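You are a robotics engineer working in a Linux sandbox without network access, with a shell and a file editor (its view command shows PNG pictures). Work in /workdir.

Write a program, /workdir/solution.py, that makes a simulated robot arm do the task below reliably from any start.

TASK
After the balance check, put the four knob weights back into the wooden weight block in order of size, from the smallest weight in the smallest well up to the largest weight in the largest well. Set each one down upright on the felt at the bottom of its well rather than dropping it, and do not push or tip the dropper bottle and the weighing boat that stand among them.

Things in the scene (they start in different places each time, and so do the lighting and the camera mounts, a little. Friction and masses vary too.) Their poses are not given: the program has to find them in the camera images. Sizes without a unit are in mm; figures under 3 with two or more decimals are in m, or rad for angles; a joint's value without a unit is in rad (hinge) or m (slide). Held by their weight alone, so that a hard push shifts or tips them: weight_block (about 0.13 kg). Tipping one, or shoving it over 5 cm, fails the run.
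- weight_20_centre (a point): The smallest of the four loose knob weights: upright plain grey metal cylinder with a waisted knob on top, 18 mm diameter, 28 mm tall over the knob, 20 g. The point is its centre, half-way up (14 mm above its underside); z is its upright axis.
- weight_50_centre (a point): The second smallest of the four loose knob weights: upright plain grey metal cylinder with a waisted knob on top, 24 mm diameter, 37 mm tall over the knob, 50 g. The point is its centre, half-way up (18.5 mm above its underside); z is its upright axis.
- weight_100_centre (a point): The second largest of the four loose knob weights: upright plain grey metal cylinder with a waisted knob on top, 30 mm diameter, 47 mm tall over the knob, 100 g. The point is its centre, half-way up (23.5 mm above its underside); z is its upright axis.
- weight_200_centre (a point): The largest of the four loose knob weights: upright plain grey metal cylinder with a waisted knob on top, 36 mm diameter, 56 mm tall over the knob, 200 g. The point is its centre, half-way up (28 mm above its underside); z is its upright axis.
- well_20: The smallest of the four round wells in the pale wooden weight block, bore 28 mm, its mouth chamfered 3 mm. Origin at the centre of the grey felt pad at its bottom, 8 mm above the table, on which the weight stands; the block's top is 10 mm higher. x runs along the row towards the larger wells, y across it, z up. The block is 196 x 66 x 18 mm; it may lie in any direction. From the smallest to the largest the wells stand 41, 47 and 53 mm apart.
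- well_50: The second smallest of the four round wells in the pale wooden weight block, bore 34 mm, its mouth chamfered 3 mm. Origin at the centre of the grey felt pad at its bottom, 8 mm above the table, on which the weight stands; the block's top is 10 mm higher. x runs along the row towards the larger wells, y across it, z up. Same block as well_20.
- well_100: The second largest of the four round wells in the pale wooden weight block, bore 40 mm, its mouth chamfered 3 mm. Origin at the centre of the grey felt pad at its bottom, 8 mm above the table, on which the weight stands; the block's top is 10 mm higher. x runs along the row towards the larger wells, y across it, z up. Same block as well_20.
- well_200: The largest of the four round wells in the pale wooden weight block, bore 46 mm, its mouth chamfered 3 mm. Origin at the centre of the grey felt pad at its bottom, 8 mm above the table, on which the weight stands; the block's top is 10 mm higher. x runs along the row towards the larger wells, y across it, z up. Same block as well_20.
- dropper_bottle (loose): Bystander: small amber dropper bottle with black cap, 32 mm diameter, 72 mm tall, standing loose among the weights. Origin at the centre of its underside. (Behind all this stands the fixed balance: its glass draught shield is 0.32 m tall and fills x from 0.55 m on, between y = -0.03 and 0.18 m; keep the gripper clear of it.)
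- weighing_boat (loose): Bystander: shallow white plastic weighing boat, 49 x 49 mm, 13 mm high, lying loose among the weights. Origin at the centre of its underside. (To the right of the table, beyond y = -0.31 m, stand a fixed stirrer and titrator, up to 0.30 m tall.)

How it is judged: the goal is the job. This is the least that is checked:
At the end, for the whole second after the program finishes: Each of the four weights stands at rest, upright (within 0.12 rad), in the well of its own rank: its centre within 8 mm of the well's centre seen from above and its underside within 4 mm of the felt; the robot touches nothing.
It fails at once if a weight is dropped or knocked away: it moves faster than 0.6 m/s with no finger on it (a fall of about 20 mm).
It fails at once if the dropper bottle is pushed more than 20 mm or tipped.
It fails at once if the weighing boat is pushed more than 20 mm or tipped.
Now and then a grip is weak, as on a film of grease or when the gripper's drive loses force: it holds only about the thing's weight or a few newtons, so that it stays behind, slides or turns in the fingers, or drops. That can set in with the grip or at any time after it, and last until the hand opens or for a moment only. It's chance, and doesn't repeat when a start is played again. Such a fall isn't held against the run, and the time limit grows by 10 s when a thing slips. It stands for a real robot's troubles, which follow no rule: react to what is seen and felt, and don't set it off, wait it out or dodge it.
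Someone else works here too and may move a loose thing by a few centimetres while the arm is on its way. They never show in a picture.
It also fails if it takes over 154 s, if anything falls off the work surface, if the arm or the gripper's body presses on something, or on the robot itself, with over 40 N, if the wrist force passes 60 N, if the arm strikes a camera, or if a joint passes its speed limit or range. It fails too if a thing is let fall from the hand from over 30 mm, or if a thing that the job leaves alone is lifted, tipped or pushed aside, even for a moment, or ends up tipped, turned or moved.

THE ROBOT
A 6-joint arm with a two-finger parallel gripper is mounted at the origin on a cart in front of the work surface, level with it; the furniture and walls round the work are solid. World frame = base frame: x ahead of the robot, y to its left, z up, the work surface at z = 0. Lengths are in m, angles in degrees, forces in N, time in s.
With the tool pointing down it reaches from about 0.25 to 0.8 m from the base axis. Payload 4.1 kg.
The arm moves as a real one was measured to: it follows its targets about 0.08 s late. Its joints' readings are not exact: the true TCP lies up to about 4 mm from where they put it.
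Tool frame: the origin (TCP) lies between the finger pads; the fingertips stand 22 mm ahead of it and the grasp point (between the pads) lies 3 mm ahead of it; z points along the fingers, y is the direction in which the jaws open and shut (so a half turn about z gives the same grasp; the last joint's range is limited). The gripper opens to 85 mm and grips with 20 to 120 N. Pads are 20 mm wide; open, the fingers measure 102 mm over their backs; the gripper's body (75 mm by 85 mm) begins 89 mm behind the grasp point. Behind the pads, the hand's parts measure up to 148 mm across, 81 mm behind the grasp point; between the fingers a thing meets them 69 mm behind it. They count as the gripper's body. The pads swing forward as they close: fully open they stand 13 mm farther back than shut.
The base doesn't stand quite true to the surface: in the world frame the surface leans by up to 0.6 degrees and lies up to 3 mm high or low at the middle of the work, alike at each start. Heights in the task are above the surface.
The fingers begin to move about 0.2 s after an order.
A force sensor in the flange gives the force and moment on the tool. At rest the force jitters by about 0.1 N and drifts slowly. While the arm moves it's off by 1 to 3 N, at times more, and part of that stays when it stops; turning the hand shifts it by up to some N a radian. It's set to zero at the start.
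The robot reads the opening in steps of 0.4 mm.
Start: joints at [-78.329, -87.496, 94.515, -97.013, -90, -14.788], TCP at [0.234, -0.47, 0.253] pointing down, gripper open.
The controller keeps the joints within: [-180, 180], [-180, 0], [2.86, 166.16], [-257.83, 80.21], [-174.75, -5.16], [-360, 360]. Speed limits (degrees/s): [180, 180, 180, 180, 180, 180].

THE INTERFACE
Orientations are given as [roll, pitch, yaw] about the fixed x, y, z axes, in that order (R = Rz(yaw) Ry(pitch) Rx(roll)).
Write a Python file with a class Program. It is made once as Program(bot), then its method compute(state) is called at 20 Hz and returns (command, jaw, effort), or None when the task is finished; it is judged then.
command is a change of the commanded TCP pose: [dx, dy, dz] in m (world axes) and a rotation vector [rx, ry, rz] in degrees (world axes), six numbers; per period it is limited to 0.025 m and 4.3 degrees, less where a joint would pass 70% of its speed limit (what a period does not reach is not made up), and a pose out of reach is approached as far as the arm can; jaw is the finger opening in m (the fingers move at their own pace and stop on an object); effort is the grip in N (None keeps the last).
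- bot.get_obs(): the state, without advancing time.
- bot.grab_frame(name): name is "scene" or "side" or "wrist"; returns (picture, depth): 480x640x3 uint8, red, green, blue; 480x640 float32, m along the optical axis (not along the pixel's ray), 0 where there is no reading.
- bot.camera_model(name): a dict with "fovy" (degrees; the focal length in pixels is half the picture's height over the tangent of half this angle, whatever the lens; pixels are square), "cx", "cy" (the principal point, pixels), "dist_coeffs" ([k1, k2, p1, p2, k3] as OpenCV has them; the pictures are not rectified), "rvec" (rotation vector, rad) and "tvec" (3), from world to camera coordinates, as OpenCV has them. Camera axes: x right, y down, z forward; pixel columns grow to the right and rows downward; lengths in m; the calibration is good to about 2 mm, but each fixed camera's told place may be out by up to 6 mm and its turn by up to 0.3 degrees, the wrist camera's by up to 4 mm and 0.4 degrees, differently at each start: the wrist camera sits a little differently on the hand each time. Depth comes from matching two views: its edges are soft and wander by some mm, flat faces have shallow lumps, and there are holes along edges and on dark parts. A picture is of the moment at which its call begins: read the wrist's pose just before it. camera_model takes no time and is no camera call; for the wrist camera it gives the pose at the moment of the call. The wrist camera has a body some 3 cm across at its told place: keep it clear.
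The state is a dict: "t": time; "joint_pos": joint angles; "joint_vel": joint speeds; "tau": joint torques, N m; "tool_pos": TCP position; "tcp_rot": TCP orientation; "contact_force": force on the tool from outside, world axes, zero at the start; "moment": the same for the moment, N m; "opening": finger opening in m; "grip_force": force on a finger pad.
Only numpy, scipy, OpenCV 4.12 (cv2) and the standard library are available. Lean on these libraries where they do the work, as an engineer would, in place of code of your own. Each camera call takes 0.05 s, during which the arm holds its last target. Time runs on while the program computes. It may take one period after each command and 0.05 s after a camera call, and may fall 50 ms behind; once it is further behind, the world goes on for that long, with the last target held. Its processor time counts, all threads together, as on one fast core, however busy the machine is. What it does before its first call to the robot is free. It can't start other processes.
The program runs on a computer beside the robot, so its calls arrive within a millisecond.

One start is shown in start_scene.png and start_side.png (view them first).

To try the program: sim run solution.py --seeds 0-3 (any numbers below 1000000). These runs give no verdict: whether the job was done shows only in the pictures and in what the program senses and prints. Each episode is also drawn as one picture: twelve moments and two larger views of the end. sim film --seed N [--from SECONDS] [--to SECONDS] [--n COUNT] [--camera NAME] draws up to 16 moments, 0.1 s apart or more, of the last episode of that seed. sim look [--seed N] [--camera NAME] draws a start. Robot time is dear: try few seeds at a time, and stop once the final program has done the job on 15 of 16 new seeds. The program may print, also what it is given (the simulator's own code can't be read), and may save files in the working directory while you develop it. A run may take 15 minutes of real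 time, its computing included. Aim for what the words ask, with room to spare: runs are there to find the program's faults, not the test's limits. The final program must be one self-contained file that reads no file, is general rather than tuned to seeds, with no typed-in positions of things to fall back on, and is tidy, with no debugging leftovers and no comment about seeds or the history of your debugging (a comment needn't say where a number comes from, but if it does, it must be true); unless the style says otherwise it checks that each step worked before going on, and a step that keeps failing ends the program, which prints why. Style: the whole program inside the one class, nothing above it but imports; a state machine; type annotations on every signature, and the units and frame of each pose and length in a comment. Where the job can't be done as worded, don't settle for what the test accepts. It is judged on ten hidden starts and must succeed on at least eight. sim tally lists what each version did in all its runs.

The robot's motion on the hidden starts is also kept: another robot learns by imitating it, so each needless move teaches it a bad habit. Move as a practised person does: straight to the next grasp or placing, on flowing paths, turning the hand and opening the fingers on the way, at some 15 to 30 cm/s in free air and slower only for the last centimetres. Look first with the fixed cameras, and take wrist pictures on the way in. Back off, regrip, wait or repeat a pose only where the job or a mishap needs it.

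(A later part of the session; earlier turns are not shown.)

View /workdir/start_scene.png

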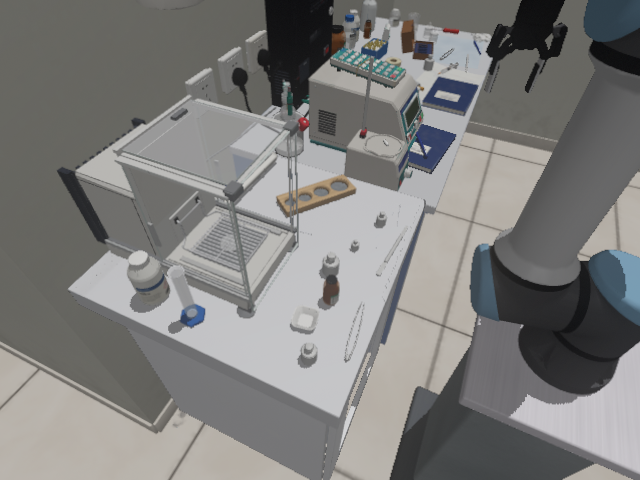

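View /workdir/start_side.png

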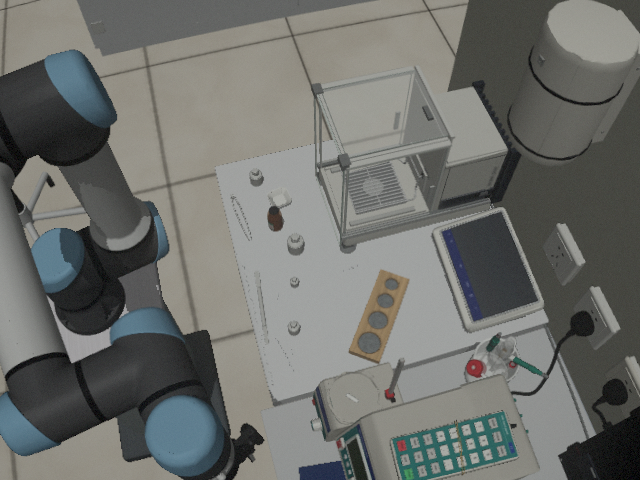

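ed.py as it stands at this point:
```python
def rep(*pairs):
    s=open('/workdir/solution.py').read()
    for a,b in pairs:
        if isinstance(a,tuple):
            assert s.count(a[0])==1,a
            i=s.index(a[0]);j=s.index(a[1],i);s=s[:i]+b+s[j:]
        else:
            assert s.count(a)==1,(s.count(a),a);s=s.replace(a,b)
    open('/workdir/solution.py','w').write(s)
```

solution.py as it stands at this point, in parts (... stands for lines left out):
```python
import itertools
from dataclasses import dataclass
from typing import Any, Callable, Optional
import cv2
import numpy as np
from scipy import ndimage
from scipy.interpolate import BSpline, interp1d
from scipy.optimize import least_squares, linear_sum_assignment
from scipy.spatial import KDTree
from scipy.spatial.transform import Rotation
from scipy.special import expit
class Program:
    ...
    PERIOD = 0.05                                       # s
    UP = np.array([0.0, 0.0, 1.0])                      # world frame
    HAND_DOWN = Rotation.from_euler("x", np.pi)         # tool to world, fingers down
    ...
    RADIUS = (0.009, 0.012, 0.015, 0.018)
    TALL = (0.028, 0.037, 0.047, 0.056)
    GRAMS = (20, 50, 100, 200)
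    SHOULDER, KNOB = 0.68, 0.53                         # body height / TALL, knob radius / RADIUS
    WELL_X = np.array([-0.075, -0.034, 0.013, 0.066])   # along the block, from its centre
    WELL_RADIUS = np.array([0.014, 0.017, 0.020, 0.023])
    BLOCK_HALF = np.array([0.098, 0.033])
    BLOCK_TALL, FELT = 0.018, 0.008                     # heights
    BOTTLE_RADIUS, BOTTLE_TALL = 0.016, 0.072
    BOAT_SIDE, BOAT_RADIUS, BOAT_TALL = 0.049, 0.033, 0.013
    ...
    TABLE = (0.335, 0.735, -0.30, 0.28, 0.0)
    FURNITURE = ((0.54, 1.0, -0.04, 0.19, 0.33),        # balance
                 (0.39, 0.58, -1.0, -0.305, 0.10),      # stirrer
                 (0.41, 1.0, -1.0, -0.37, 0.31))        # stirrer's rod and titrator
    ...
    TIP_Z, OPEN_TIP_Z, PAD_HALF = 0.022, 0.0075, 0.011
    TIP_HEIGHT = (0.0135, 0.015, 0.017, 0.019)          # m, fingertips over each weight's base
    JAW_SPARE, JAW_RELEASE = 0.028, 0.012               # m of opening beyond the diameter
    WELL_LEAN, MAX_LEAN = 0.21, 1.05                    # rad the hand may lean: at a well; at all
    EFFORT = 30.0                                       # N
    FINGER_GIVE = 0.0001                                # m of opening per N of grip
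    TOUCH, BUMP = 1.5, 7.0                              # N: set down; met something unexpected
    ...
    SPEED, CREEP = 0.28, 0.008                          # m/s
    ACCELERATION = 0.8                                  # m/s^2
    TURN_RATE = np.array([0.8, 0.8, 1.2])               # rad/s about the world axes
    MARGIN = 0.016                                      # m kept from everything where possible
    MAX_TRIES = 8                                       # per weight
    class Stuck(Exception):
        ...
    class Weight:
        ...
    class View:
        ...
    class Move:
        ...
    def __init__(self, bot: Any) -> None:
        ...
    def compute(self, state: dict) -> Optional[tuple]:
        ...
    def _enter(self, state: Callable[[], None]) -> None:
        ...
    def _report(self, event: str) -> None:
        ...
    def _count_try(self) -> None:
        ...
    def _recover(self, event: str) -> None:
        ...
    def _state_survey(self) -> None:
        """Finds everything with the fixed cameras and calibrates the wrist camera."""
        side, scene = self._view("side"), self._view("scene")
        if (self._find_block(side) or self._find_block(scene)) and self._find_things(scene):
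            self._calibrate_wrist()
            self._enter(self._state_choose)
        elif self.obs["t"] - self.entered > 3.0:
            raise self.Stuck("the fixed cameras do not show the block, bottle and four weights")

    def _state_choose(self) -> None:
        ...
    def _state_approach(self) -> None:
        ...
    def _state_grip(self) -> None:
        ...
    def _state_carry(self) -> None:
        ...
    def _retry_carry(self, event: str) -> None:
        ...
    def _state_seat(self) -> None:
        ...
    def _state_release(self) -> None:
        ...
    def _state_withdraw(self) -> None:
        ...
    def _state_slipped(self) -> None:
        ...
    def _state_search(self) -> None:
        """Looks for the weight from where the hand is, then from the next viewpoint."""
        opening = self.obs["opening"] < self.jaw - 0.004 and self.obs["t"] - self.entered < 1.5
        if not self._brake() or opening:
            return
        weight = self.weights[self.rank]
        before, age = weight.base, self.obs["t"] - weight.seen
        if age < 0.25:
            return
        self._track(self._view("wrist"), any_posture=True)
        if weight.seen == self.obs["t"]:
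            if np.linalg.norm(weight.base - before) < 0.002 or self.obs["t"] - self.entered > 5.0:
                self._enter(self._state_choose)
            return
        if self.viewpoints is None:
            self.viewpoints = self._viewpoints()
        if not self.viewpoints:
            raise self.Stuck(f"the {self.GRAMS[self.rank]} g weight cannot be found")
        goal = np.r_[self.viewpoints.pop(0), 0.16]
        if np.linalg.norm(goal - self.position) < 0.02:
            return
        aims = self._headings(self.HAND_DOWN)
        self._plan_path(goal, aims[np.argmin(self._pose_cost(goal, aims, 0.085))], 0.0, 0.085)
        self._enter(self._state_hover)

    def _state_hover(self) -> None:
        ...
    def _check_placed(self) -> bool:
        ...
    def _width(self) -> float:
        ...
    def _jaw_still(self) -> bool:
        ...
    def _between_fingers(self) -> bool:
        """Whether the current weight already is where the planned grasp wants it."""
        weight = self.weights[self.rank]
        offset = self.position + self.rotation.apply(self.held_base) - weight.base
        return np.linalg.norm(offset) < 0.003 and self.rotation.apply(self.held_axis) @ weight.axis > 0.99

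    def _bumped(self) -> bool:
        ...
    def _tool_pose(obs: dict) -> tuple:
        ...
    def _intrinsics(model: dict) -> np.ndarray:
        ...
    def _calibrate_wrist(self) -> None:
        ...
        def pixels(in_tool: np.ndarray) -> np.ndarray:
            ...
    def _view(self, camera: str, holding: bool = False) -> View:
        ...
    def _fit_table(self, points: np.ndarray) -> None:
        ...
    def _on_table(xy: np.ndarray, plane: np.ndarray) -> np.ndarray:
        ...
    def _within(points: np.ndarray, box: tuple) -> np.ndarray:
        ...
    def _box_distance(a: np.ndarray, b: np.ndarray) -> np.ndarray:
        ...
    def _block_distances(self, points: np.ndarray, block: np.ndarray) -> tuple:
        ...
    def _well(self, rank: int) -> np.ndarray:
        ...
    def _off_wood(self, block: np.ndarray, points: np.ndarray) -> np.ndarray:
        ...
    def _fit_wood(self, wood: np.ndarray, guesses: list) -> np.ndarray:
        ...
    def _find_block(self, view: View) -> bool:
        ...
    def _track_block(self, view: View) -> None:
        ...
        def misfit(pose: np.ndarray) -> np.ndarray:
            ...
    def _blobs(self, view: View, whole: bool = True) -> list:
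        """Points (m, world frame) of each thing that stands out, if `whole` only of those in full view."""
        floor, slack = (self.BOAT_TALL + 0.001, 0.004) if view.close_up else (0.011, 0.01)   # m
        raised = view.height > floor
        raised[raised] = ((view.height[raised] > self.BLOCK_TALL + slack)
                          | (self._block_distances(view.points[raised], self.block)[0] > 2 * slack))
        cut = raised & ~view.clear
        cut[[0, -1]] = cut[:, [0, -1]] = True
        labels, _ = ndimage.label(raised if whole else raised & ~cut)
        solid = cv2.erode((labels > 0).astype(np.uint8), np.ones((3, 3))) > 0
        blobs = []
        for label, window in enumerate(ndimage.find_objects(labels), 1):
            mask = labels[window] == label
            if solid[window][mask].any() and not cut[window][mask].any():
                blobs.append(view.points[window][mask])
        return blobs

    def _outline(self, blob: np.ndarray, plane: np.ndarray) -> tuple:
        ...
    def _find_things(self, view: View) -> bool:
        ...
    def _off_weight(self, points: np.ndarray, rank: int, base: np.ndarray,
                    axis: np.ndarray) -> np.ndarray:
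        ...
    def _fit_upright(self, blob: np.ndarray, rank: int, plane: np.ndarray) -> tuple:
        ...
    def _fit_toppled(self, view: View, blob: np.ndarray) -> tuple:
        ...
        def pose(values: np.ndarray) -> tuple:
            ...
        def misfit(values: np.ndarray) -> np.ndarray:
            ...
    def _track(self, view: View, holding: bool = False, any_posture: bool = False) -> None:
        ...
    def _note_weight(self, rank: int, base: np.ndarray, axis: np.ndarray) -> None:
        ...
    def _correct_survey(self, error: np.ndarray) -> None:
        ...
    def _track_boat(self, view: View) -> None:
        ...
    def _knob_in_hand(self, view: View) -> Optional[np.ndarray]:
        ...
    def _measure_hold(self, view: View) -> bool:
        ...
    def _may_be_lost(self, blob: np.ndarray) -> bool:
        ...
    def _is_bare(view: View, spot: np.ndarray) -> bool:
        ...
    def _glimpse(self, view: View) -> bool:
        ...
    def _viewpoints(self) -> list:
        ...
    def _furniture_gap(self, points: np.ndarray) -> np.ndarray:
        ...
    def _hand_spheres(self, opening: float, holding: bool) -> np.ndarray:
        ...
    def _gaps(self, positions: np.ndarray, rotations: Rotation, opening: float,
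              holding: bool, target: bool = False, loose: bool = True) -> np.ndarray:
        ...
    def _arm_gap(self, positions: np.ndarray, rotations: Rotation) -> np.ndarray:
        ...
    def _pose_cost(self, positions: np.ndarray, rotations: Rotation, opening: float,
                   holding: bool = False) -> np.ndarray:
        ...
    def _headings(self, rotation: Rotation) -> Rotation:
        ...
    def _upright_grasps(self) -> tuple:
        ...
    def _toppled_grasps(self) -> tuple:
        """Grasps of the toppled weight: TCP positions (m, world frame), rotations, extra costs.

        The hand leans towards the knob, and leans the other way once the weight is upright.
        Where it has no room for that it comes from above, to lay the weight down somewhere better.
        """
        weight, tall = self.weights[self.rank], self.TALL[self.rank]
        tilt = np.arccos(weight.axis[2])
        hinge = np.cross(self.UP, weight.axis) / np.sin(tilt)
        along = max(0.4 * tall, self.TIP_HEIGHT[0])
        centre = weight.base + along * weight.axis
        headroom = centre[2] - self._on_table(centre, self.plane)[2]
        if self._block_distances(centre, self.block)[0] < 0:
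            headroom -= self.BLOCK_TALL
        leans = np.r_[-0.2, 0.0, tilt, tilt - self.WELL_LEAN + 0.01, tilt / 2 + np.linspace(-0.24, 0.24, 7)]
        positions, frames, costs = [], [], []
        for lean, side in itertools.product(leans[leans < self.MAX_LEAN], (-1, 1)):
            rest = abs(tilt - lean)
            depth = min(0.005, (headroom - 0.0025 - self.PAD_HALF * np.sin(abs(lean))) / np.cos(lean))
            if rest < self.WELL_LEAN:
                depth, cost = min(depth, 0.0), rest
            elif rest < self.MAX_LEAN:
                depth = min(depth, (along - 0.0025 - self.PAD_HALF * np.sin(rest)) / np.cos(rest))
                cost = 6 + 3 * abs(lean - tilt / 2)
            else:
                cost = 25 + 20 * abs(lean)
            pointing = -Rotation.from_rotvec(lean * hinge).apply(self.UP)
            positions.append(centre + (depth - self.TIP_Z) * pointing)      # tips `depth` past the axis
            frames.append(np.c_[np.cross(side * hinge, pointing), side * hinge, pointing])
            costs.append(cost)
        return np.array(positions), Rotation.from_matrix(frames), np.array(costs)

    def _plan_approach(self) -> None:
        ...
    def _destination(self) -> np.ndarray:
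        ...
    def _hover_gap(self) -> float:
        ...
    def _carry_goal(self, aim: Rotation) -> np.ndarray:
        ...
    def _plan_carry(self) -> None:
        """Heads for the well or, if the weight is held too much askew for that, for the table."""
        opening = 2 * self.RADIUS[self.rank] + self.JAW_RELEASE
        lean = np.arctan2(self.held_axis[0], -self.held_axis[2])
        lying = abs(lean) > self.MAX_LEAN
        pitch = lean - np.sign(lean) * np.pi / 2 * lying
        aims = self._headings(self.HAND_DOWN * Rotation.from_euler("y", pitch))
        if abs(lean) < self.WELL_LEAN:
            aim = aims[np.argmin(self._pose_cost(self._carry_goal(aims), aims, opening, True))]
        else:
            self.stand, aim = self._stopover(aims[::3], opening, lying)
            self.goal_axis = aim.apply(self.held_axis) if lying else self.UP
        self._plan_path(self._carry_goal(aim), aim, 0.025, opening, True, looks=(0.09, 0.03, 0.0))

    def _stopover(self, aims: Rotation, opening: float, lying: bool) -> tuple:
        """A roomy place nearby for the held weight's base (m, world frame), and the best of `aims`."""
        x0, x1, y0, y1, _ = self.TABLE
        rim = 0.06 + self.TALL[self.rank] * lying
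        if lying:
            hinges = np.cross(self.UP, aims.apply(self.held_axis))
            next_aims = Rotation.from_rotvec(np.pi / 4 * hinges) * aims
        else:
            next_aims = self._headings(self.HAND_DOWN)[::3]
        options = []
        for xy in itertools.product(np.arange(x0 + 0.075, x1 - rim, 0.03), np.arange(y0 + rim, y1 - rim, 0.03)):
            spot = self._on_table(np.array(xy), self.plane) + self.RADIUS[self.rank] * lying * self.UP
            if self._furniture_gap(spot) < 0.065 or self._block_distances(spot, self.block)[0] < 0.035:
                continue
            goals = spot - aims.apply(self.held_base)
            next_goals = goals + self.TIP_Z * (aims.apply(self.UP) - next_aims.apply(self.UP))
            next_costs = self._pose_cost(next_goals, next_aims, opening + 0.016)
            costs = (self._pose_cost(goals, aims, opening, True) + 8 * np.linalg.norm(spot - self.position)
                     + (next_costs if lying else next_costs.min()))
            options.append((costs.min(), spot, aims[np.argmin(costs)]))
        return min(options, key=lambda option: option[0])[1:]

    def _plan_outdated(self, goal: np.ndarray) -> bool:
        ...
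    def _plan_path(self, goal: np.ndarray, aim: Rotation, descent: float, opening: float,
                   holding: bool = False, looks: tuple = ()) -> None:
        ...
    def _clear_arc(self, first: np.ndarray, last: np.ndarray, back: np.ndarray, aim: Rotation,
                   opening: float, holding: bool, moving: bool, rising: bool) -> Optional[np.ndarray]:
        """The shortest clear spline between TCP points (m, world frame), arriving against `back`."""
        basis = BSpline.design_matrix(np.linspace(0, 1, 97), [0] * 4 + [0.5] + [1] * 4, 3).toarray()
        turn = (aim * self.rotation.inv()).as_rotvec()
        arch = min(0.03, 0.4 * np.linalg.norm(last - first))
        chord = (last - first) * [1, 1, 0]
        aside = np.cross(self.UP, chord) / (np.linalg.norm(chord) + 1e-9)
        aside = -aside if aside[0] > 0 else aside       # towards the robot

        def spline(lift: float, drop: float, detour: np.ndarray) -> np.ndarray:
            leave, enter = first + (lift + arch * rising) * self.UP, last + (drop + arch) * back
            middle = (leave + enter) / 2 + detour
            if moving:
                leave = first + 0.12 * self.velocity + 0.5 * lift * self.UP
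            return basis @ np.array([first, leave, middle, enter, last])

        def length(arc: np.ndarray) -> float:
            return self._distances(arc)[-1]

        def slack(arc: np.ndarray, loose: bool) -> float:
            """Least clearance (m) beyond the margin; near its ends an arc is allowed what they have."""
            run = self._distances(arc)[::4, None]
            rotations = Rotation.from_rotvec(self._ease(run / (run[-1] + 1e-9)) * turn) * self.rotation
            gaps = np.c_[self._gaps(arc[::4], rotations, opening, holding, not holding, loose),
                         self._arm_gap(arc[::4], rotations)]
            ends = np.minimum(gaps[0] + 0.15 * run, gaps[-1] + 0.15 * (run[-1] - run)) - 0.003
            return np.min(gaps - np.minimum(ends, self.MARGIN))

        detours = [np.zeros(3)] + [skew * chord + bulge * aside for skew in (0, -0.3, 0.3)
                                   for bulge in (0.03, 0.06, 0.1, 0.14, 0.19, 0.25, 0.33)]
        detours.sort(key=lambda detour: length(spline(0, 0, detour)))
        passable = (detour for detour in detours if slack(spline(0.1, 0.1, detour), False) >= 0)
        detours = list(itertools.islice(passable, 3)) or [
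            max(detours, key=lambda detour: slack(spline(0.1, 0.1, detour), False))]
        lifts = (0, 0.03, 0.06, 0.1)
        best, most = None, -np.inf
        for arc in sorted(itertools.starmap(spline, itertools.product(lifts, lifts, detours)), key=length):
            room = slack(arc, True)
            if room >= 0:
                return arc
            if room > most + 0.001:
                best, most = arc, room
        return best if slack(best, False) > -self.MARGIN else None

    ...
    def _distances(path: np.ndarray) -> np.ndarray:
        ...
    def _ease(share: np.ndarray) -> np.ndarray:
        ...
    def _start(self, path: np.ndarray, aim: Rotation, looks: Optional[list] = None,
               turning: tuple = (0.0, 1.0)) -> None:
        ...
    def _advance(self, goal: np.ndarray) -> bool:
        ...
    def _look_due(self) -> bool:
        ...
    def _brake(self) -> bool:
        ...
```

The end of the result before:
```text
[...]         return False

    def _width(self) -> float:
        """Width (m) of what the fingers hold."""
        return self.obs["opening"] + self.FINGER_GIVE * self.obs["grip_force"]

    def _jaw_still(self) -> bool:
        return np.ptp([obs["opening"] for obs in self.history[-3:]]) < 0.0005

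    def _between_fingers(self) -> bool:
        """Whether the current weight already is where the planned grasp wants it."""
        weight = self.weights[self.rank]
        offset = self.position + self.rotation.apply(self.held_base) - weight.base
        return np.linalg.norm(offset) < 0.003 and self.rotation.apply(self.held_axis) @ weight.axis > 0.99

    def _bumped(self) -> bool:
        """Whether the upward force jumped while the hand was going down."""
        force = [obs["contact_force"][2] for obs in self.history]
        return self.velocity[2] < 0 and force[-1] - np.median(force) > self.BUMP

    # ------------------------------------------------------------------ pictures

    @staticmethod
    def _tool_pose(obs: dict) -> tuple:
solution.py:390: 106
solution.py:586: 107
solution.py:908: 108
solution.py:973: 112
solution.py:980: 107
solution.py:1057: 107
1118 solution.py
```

```bash
cd /workdir; python3 - <<'E'
from ed import rep
rep(('''        return np.linalg.norm(offset) < 0.003 and self.rotation.apply(self.held_axis) @ weight.axis > 0.99
''','''        aligned = self.rotation.apply(self.held_axis) @ weight.axis > 0.99
        return aligned and np.linalg.norm(offset) < 0.003
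'''),
('"""Points (m, world frame) of each thing that stands out, if `whole` only of those in full view."""','"""Points (m, world frame) of each raised thing; with `whole`, only those in full view."""'),
('''        leans = np.r_[-0.2, 0.0, tilt, tilt - self.WELL_LEAN + 0.01, tilt''','''        leans = np.r_[-0.2, 0.0, tilt, tilt - self.WELL_LEAN + 0.01,
                      tilt'''),
('x1 - rim, 0.03), np.arange','x1 - rim, 0.03),\n                                    np.arange'),
('''opening, True) + 8 * np.linalg.norm(spot - self.position)
''','''opening, True)
                     + 8 * np.linalg.norm(spot - self.position)
'''),
('''        for arc in sorted(itertools.starmap(spline, itertools.product(lifts, lifts, detours)), key=length):''',
'''        arcs = itertools.starmap(spline, itertools.product(lifts, lifts, detours))
        for arc in sorted(arcs, key=length):'''),
('        opening = self.obs["opening"] < self.jaw','        unopened = self.obs["opening"] < self.jaw'),
('self._brake() or opening:','self._brake() or unopened:'),
('the block, bottle and four weights','the block, bottle and weights'))
import ast
t=ast.parse(open('solution.py').read())
print([type(n).__name__ for n in t.body if not isinstance(n,(ast.Import,ast.ImportFrom))],[n.name for n in ast.walk(t) if isinstance(n,ast.FunctionDef) and (n.returns is None or any(a.annotation is None and a.arg!='self' for a in n.args.args))])
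E
sim run solution.py --seeds 1000-1015 | tee final.txt
```

```text
['ClassDef'] []
seed 1000: ran (30.1 s, 0.05 s of it while the program computed)
  peaks (forces smoothed over 0.04 s; joint_speed as a share of its limit): {'wrist_N': 6.65, 'joint_speed': 0.43}; upsets: ['weight_20 was moved 30 mm at 1.9 s']
  printed:
    Done: each weight was seen standing in its well.
seed 1001: ran (28.38 s, 0.13 s of it while the program computed)
  peaks (forces smoothed over 0.04 s; joint_speed as a share of its limit): {'wrist_N': 6.82, 'joint_speed': 0.35}; upsets: ['weight_20 was moved 31 mm at 2.5 s']
  printed:
    Done: each weight was seen standing in its well.
seed 1002: ran (27.3 s, 0.1 s of it while the program computed)
  peaks (forces smoothed over 0.04 s; joint_speed as a share of its limit): {'wrist_N': 6.51, 'joint_speed': 0.35}
  printed:
    Done: each weight was seen standing in its well.
seed 1003: ran (27.85 s, 0.1 s of it while the program computed)
  peaks (forces smoothed over 0.04 s; joint_speed as a share of its limit): {'wrist_N': 7.51, 'joint_speed': 0.41}; upsets: ['weight_20 was moved 34 mm at 1.6 s']
  printed:
    Done: each weight was seen standing in its well.
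seed 1004: ran (29.51 s, 0.06 s of it while the program computed)
  peaks (forces smoothed over 0.04 s; joint_speed as a share of its limit): {'wrist_N': 8.21, 'joint_speed': 0.39}; upsets: ['weight_20 was moved 32 mm at 2.3 s']
  printed:
    Done: each weight was seen standing in its well.
seed 1005: ran (28.4 s)
  peaks (forces smoothed over 0.04 s; joint_speed as a share of its limit): {'wrist_N': 6.88, 'joint_speed': 0.33}
  printed:
    Done: each weight was seen standing in its well.
seed 1006: ran (27.57 s, 0.07 s of it while the program computed)
  peaks (forces smoothed over 0.04 s; joint_speed as a share of its limit): {'wrist_N': 7.99, 'joint_speed': 0.51}; upsets: ['weight_20 was moved 27 mm at 2.2 s']
  printed:
    Done: each weight was seen standing in its well.
seed 1007: ran (28.22 s, 0.12 s of it while the program computed)
  peaks (forces smoothed over 0.04 s; joint_speed as a share of its limit): {'wrist_N': 8.46, 'joint_speed': 0.44}; upsets: ['weight_20 was moved 19 mm at 1.6 s']
  printed:
    Done: each weight was seen standing in its well.
seed 1008: ran (27.36 s, 0.06 s of it while the program computed)
  peaks (forces smoothed over 0.04 s; joint_speed as a share of its limit): {'wrist_N': 6.92, 'joint_speed': 0.34}; upsets: ['weight_20 was moved 19 mm at 1.0 s']
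  printed:
    Done: each weight was seen standing in its well.
seed 1009: ran (27.95 s)
  peaks (forces smoothed over 0.04 s; joint_speed as a share of its limit): {'wrist_N': 6.82, 'joint_speed': 0.49}; upsets: ['weight_20 was moved 32 mm at 2.0 s']
  printed:
    Done: each weight was seen standing in its well.
seed 1010: ran (29.5 s)
  peaks (forces smoothed over 0.04 s; joint_speed as a share of its limit): {'wrist_N': 7.0, 'joint_speed': 0.43}
  printed:
    9.6 s: the 50 g weight slipped out of the fingers
    Done: each weight was seen standing in its well.
seed 1011: ran (31.1 s)
  peaks (forces smoothed over 0.04 s; joint_speed as a share of its limit): {'wrist_N': 6.62, 'joint_speed': 0.35}; upsets: ['weight_20 was moved 32 mm at 1.5 s']
  printed:
    22.1 s: the 200 g weight slipped out of the fingers
    Done: each weight was seen standing in its well.
seed 1012: ran (27.78 s, 0.08 s of it while the program computed)
  peaks (forces smoothed over 0.04 s; joint_speed as a share of its limit): {'wrist_N': 6.67, 'joint_speed': 0.35}
  printed:
    Done: each weight was seen standing in its well.
seed 1013: ran (29.35 s, 0.05 s of it while the program computed)
  peaks (forces smoothed over 0.04 s; joint_speed as a share of its limit): {'wrist_N': 6.02, 'joint_speed': 0.46}; upsets: ['weight_20 was moved 30 mm at 1.5 s']
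  printed:
    Done: each weight was seen standing in its well.
seed 1014: ran (26.55 s)
  peaks (forces smoothed over 0.04 s; joint_speed as a share of its limit): {'wrist_N': 6.33, 'joint_speed': 0.34}
  printed:
    Done: each weight was seen standing in its well.
seed 1015: ran (29.02 s, 0.07 s of it while the program computed)
  peaks (forces smoothed over 0.04 s; joint_speed as a share of its limit): {'wrist_N': 6.67, 'joint_speed': 0.32}; upsets: ['weight_20 was moved 29 mm at 1.4 s']
  printed:
    Done: each weight was seen standing in its well.
seed 1000 drawn, picture: /workdir/pics/film_79_1000.png
seed 1001 drawn, picture: /workdir/pics/film_79_1001.png
seed 1002 drawn, picture: /workdir/pics/film_79_1002.png
seed 1003 drawn, picture: /workdir/pics/film_79_1003.png
seed 1004 drawn, picture: /workdir/pics/film_79_1004.png
seed 1005 drawn, picture: /workdir/pics/film_79_1005.png
seed 1006 drawn, picture: /workdir/pics/film_79_1006.png
seed 1007 drawn, picture: /workdir/pics/film_79_1007.png
seed 1008 drawn, picture: /workdir/pics/film_79_1008.png
seed 1009 drawn, picture: /workdir/pics/film_79_1009.png
seed 1010 drawn, picture: /workdir/pics/film_79_1010.png
seed 1011 drawn, picture: /workdir/pics/film_79_1011.png
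seed 1012 drawn, picture: /workdir/pics/film_79_1012.png
seed 1013 drawn, picture: /workdir/pics/film_79_1013.png
seed 1014 drawn, picture: /workdir/pics/film_79_1014.png
seed 1015 drawn, picture: /workdir/pics/film_79_1015.png
16 run
```

```bash
cd /workdir; python3 - <<'E'
import cv2,numpy as np
t=[cv2.resize(cv2.imread('pics/film_79_%d.png'%s)[675:],None,fx=.8,fy=.8,interpolation=cv2.INTER_AREA) for s in range(1000,1016)]
for n,k in (('o.png',0),('w.png',8)): cv2.imwrite(n,np.vstack([np.hstack(t[i:i+2]) for i in range(k,k+8,2)]))
E
for s in $(seq 1000 1015); do T=$(grep -oP "seed $s: ran \(\K[0-9.]+" final.txt); cp $(sim film --seed $s --from 0 --to $T --n 2 --camera scene | cut -d' ' -f2) data/e_$s.png; done
python3 - <<'E'
import cv2,numpy as np
t=[]
for s in range(1000,1016):
    a=cv2.imread('/workdir/data/e_%d.png'%s);h,w=a.shape[0],a.shape[1]//2
    t.append(cv2.resize(np.hstack([a[int(.28*h):int(.84*h),o+int(.36*w):o+int(.74*w)] for o in (0,w)]),(480,265)))
cv2.imwrite('/workdir/all.png',np.vstack([np.hstack(t[i:i+4]) for i in range(0,16,4)]))
E
sim tally | tail -20
```

View /workdir/o.png

View /workdir/w.png

View /workdir/all.png

```text
version 1, probe.py: 24 runs, on seeds 0-23; peak wrist force 0 N, highest fall 0 mm, largest shift of a thing to be left alone 0 mm
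version 2, probe2.py: 1 runs, on seeds 0; peak wrist force 1 N, highest fall 0 mm, largest shift of a thing to be left alone 0 mm
version 3, dev.py: 2 runs, on seeds 0-1; peak wrist force 7 N, highest fall 0 mm, largest shift of a thing to be left alone 0 mm
version 4, dev.py: 3 runs, on seeds 1-3; peak wrist force 41 N, highest fall 0 mm, largest shift of a thing to be left alone 0 mm
version 5, dev.py: 4 runs, on seeds 0-3; peak wrist force 52 N, highest fall 0 mm, largest shift of a thing to be left alone 0 mm
version 6, dev.py: 8 runs, on seeds 0-1,4-9; peak wrist force 8 N, highest fall 0 mm, largest shift of a thing to be left alone 0 mm
version 7, dev.py: 6 runs, on seeds 10-15; peak wrist force 22 N, highest fall 1 mm, largest shift of a thing to be left alone 0 mm
version 8, dev.py: 6 runs, on seeds 10-15; peak wrist force 24 N, highest fall 9 mm, largest shift of a thing to be left alone 2 mm
version 9, dev.py: 4 runs, on seeds 16-19; peak wrist force 8 N, highest fall 5 mm, largest shift of a thing to be left alone 0 mm
version 10, dev.py: 3 runs, on seeds 20-22; peak wrist force 42 N, highest fall 1 mm, largest shift of a thing to be left alone 0 mm
version 11, dev.py: 2 runs, on seeds 18-19; peak wrist force 7 N, highest fall 0 mm, largest shift of a thing to be left alone 0 mm
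version 12, solution.py as it stands: 16 runs, on seeds 1000-1015; peak wrist force 8 N, highest fall 0 mm, largest shift of a thing to be left alone 0 mm
```

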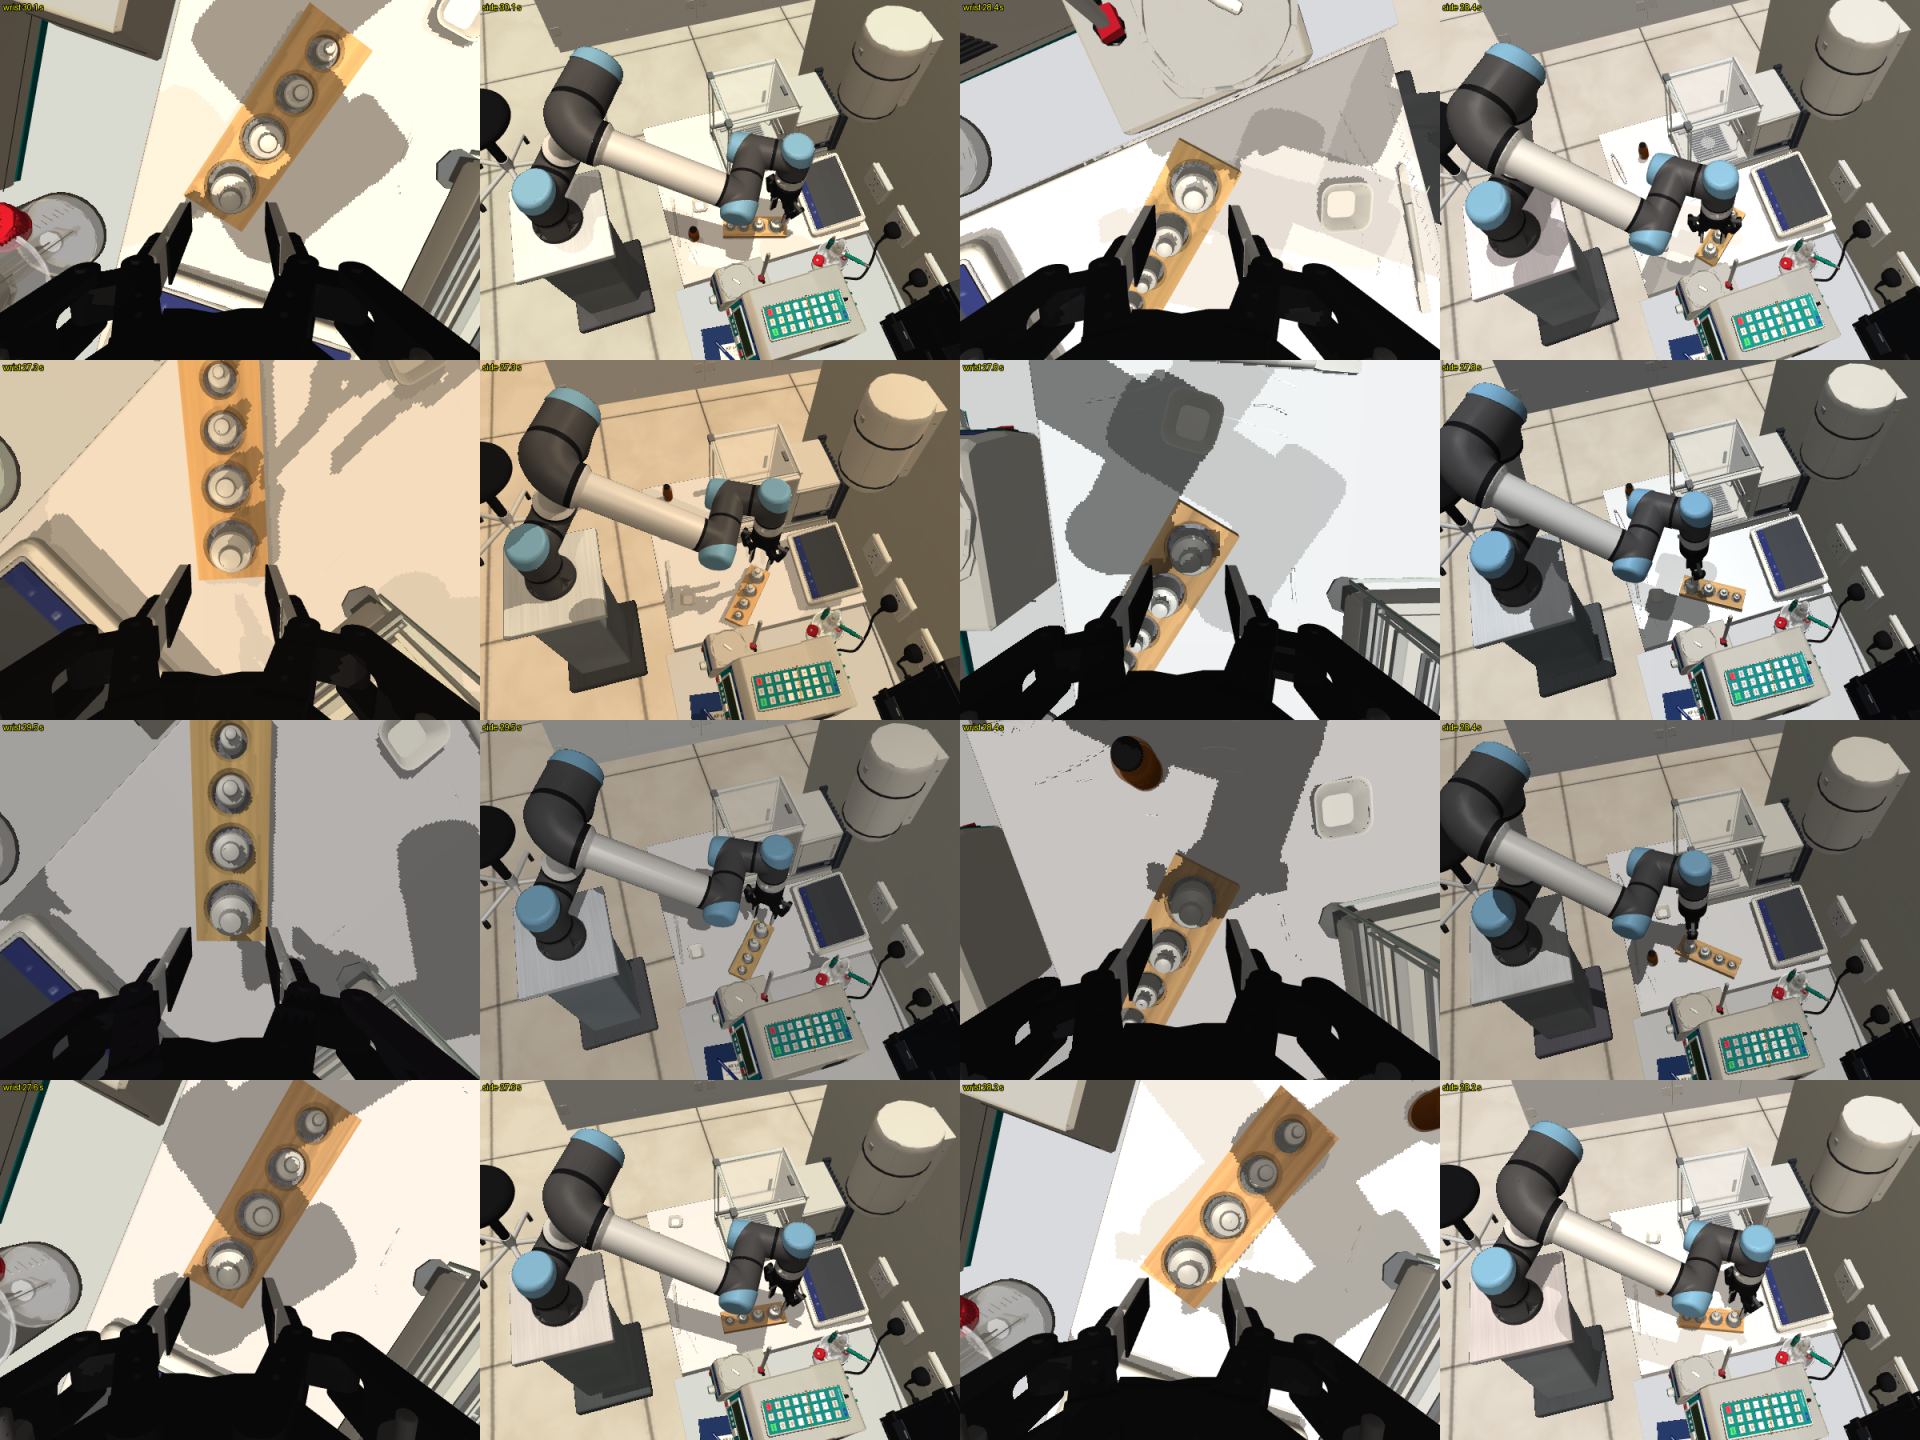

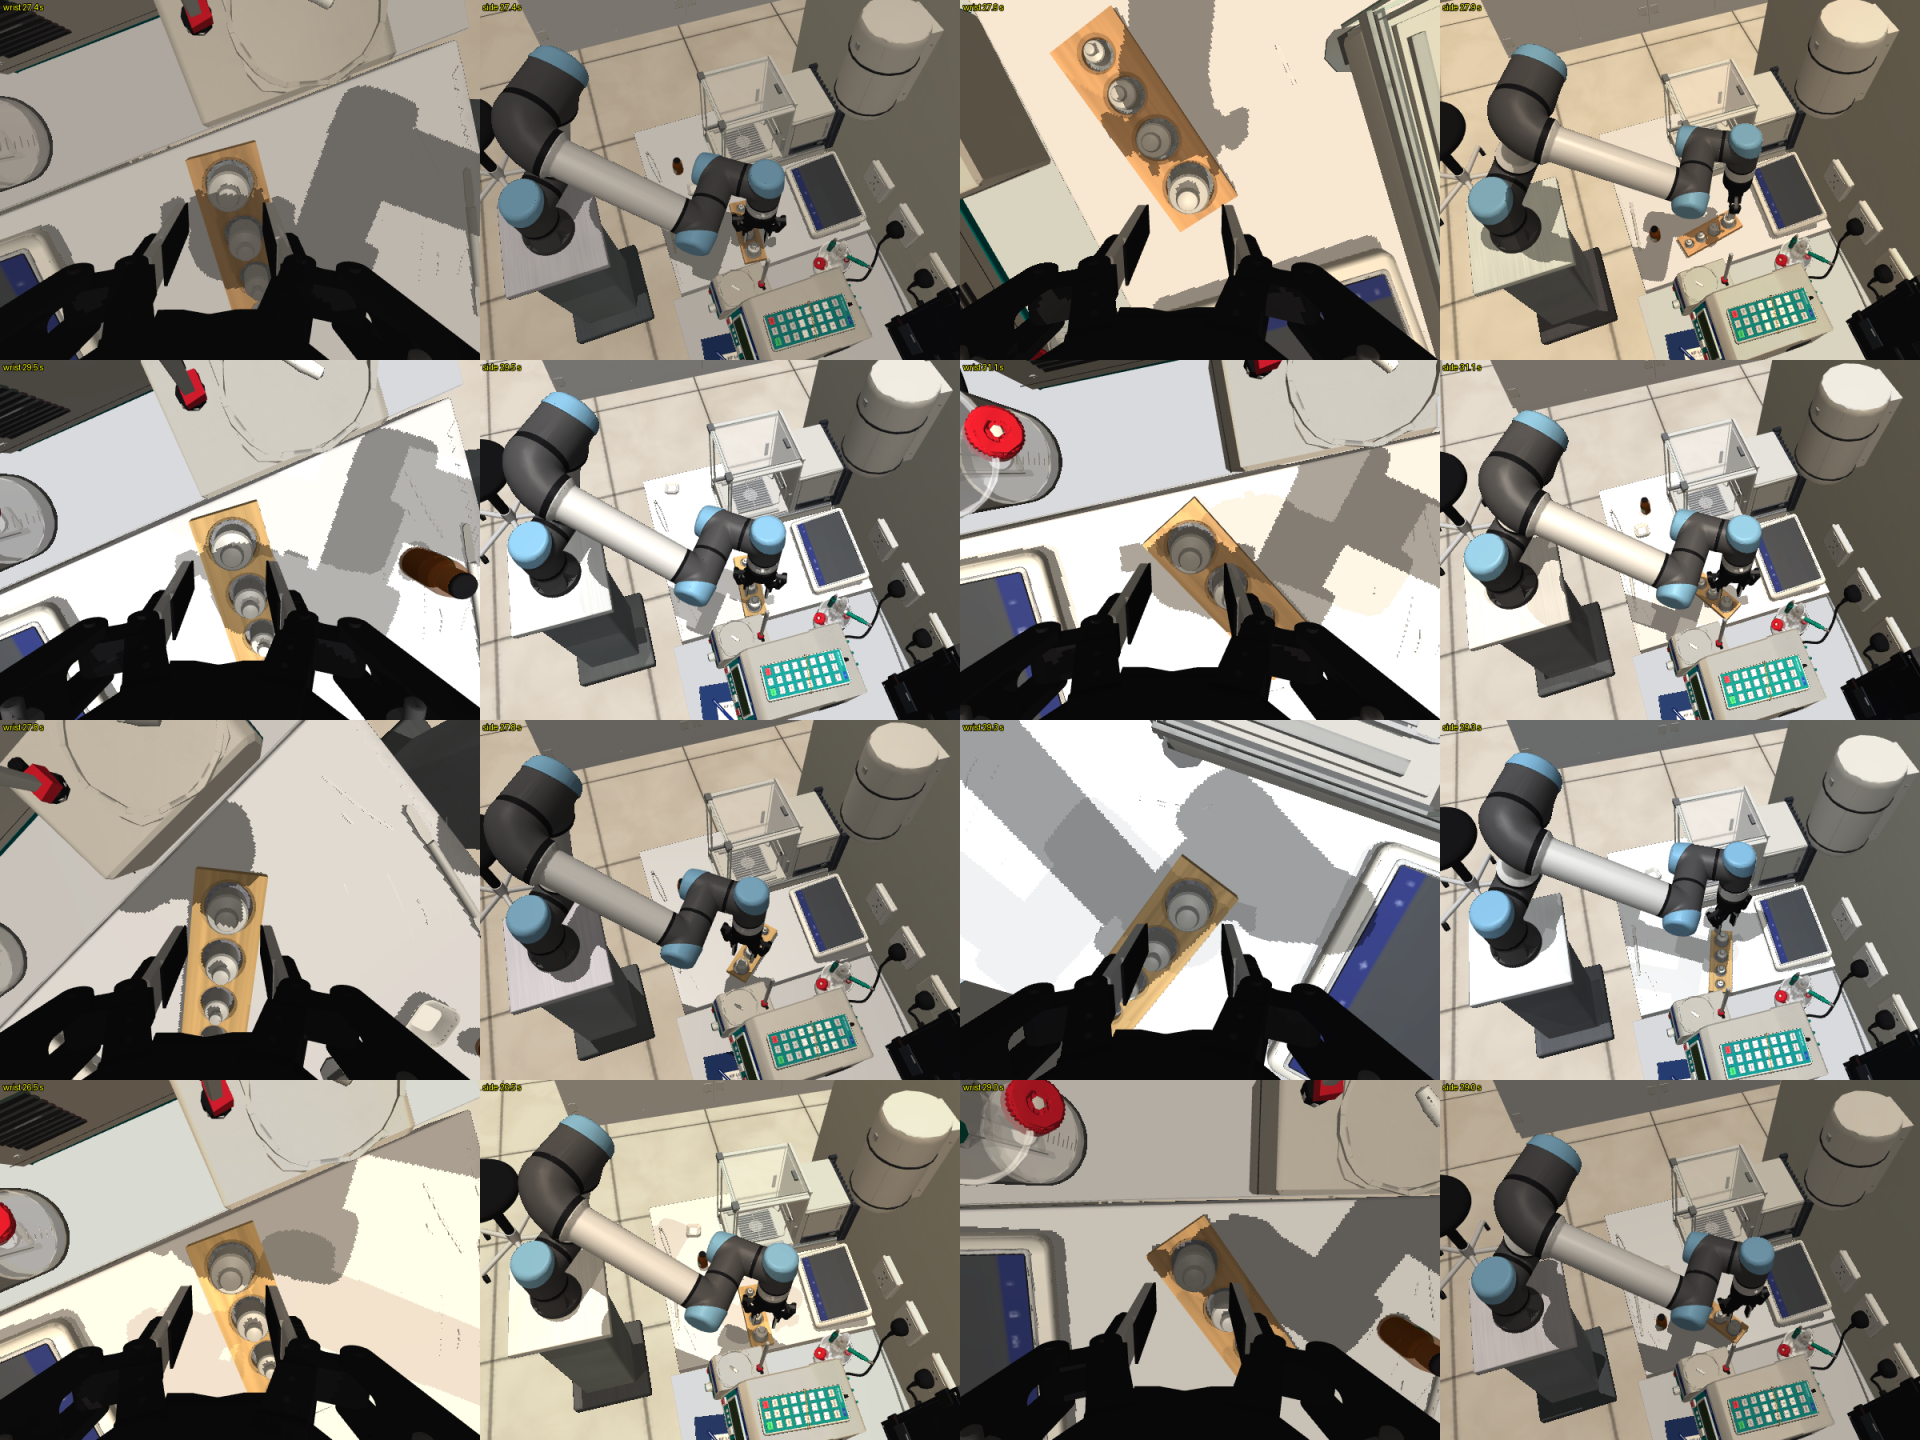

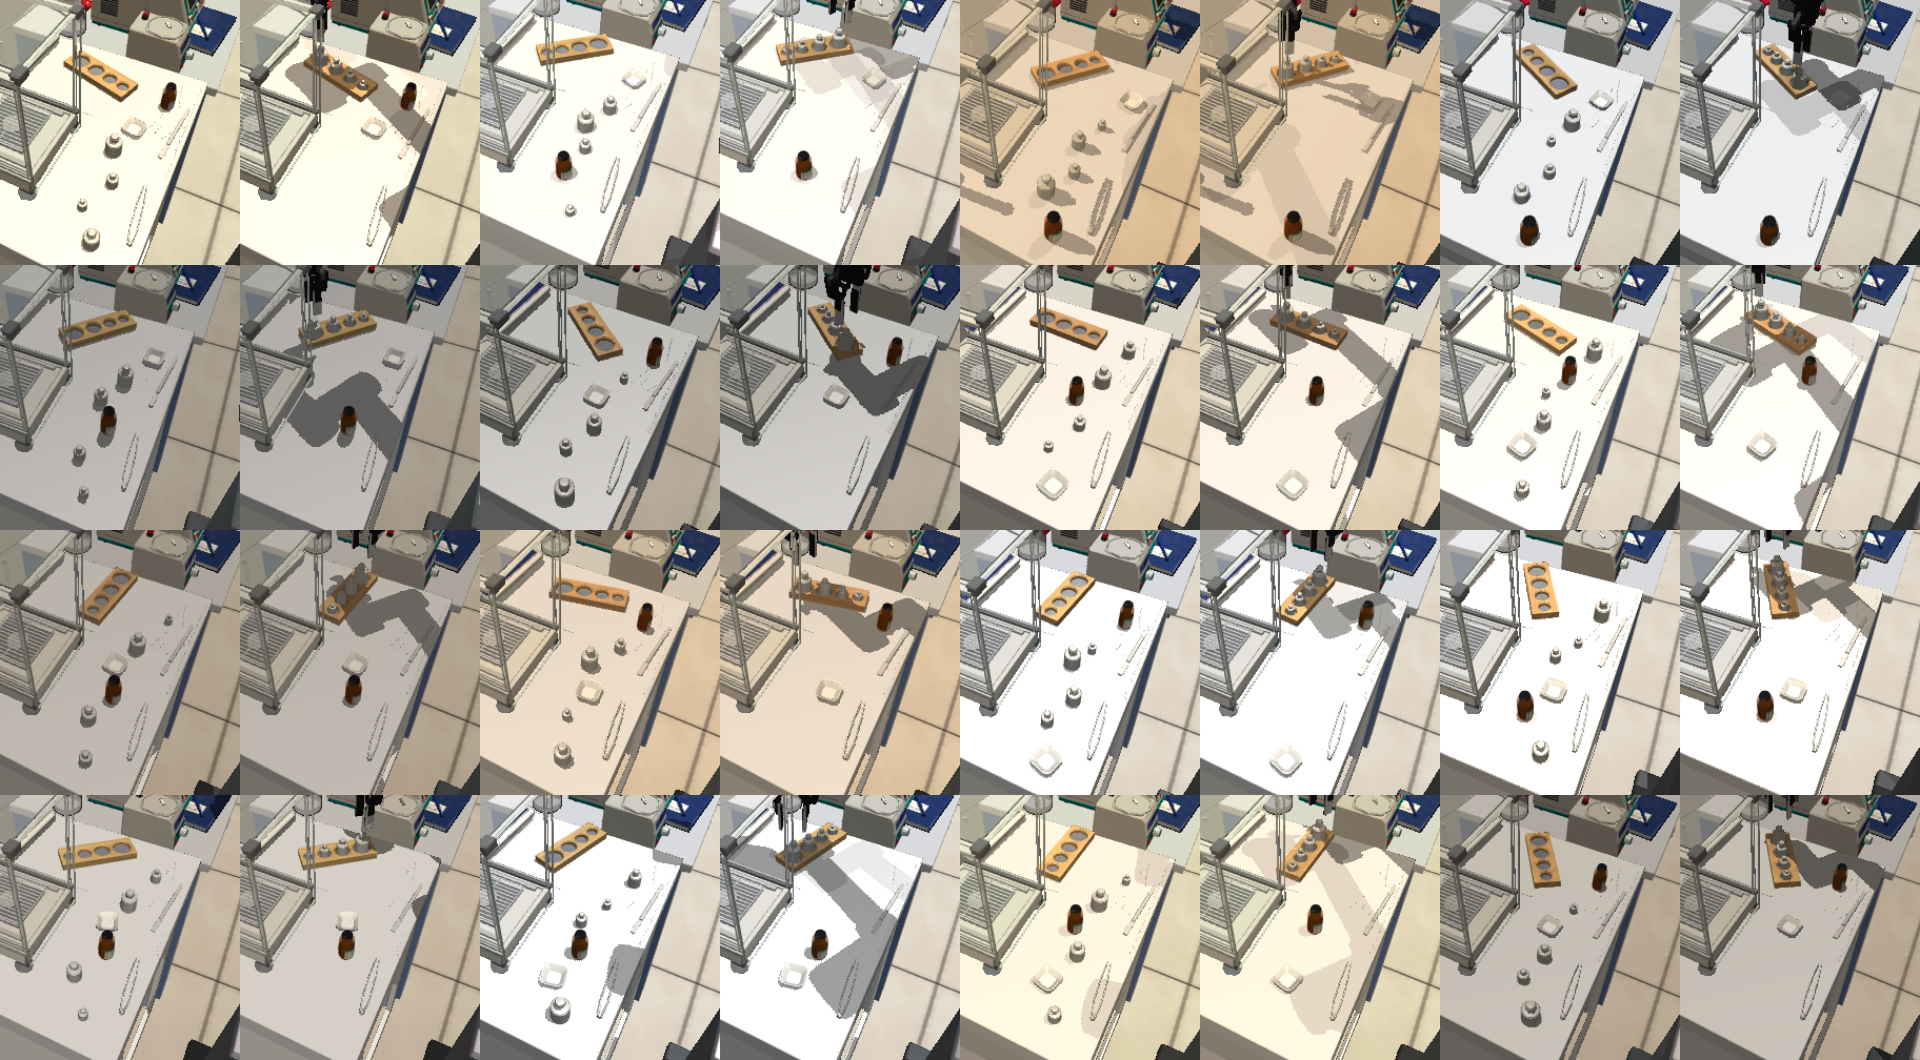

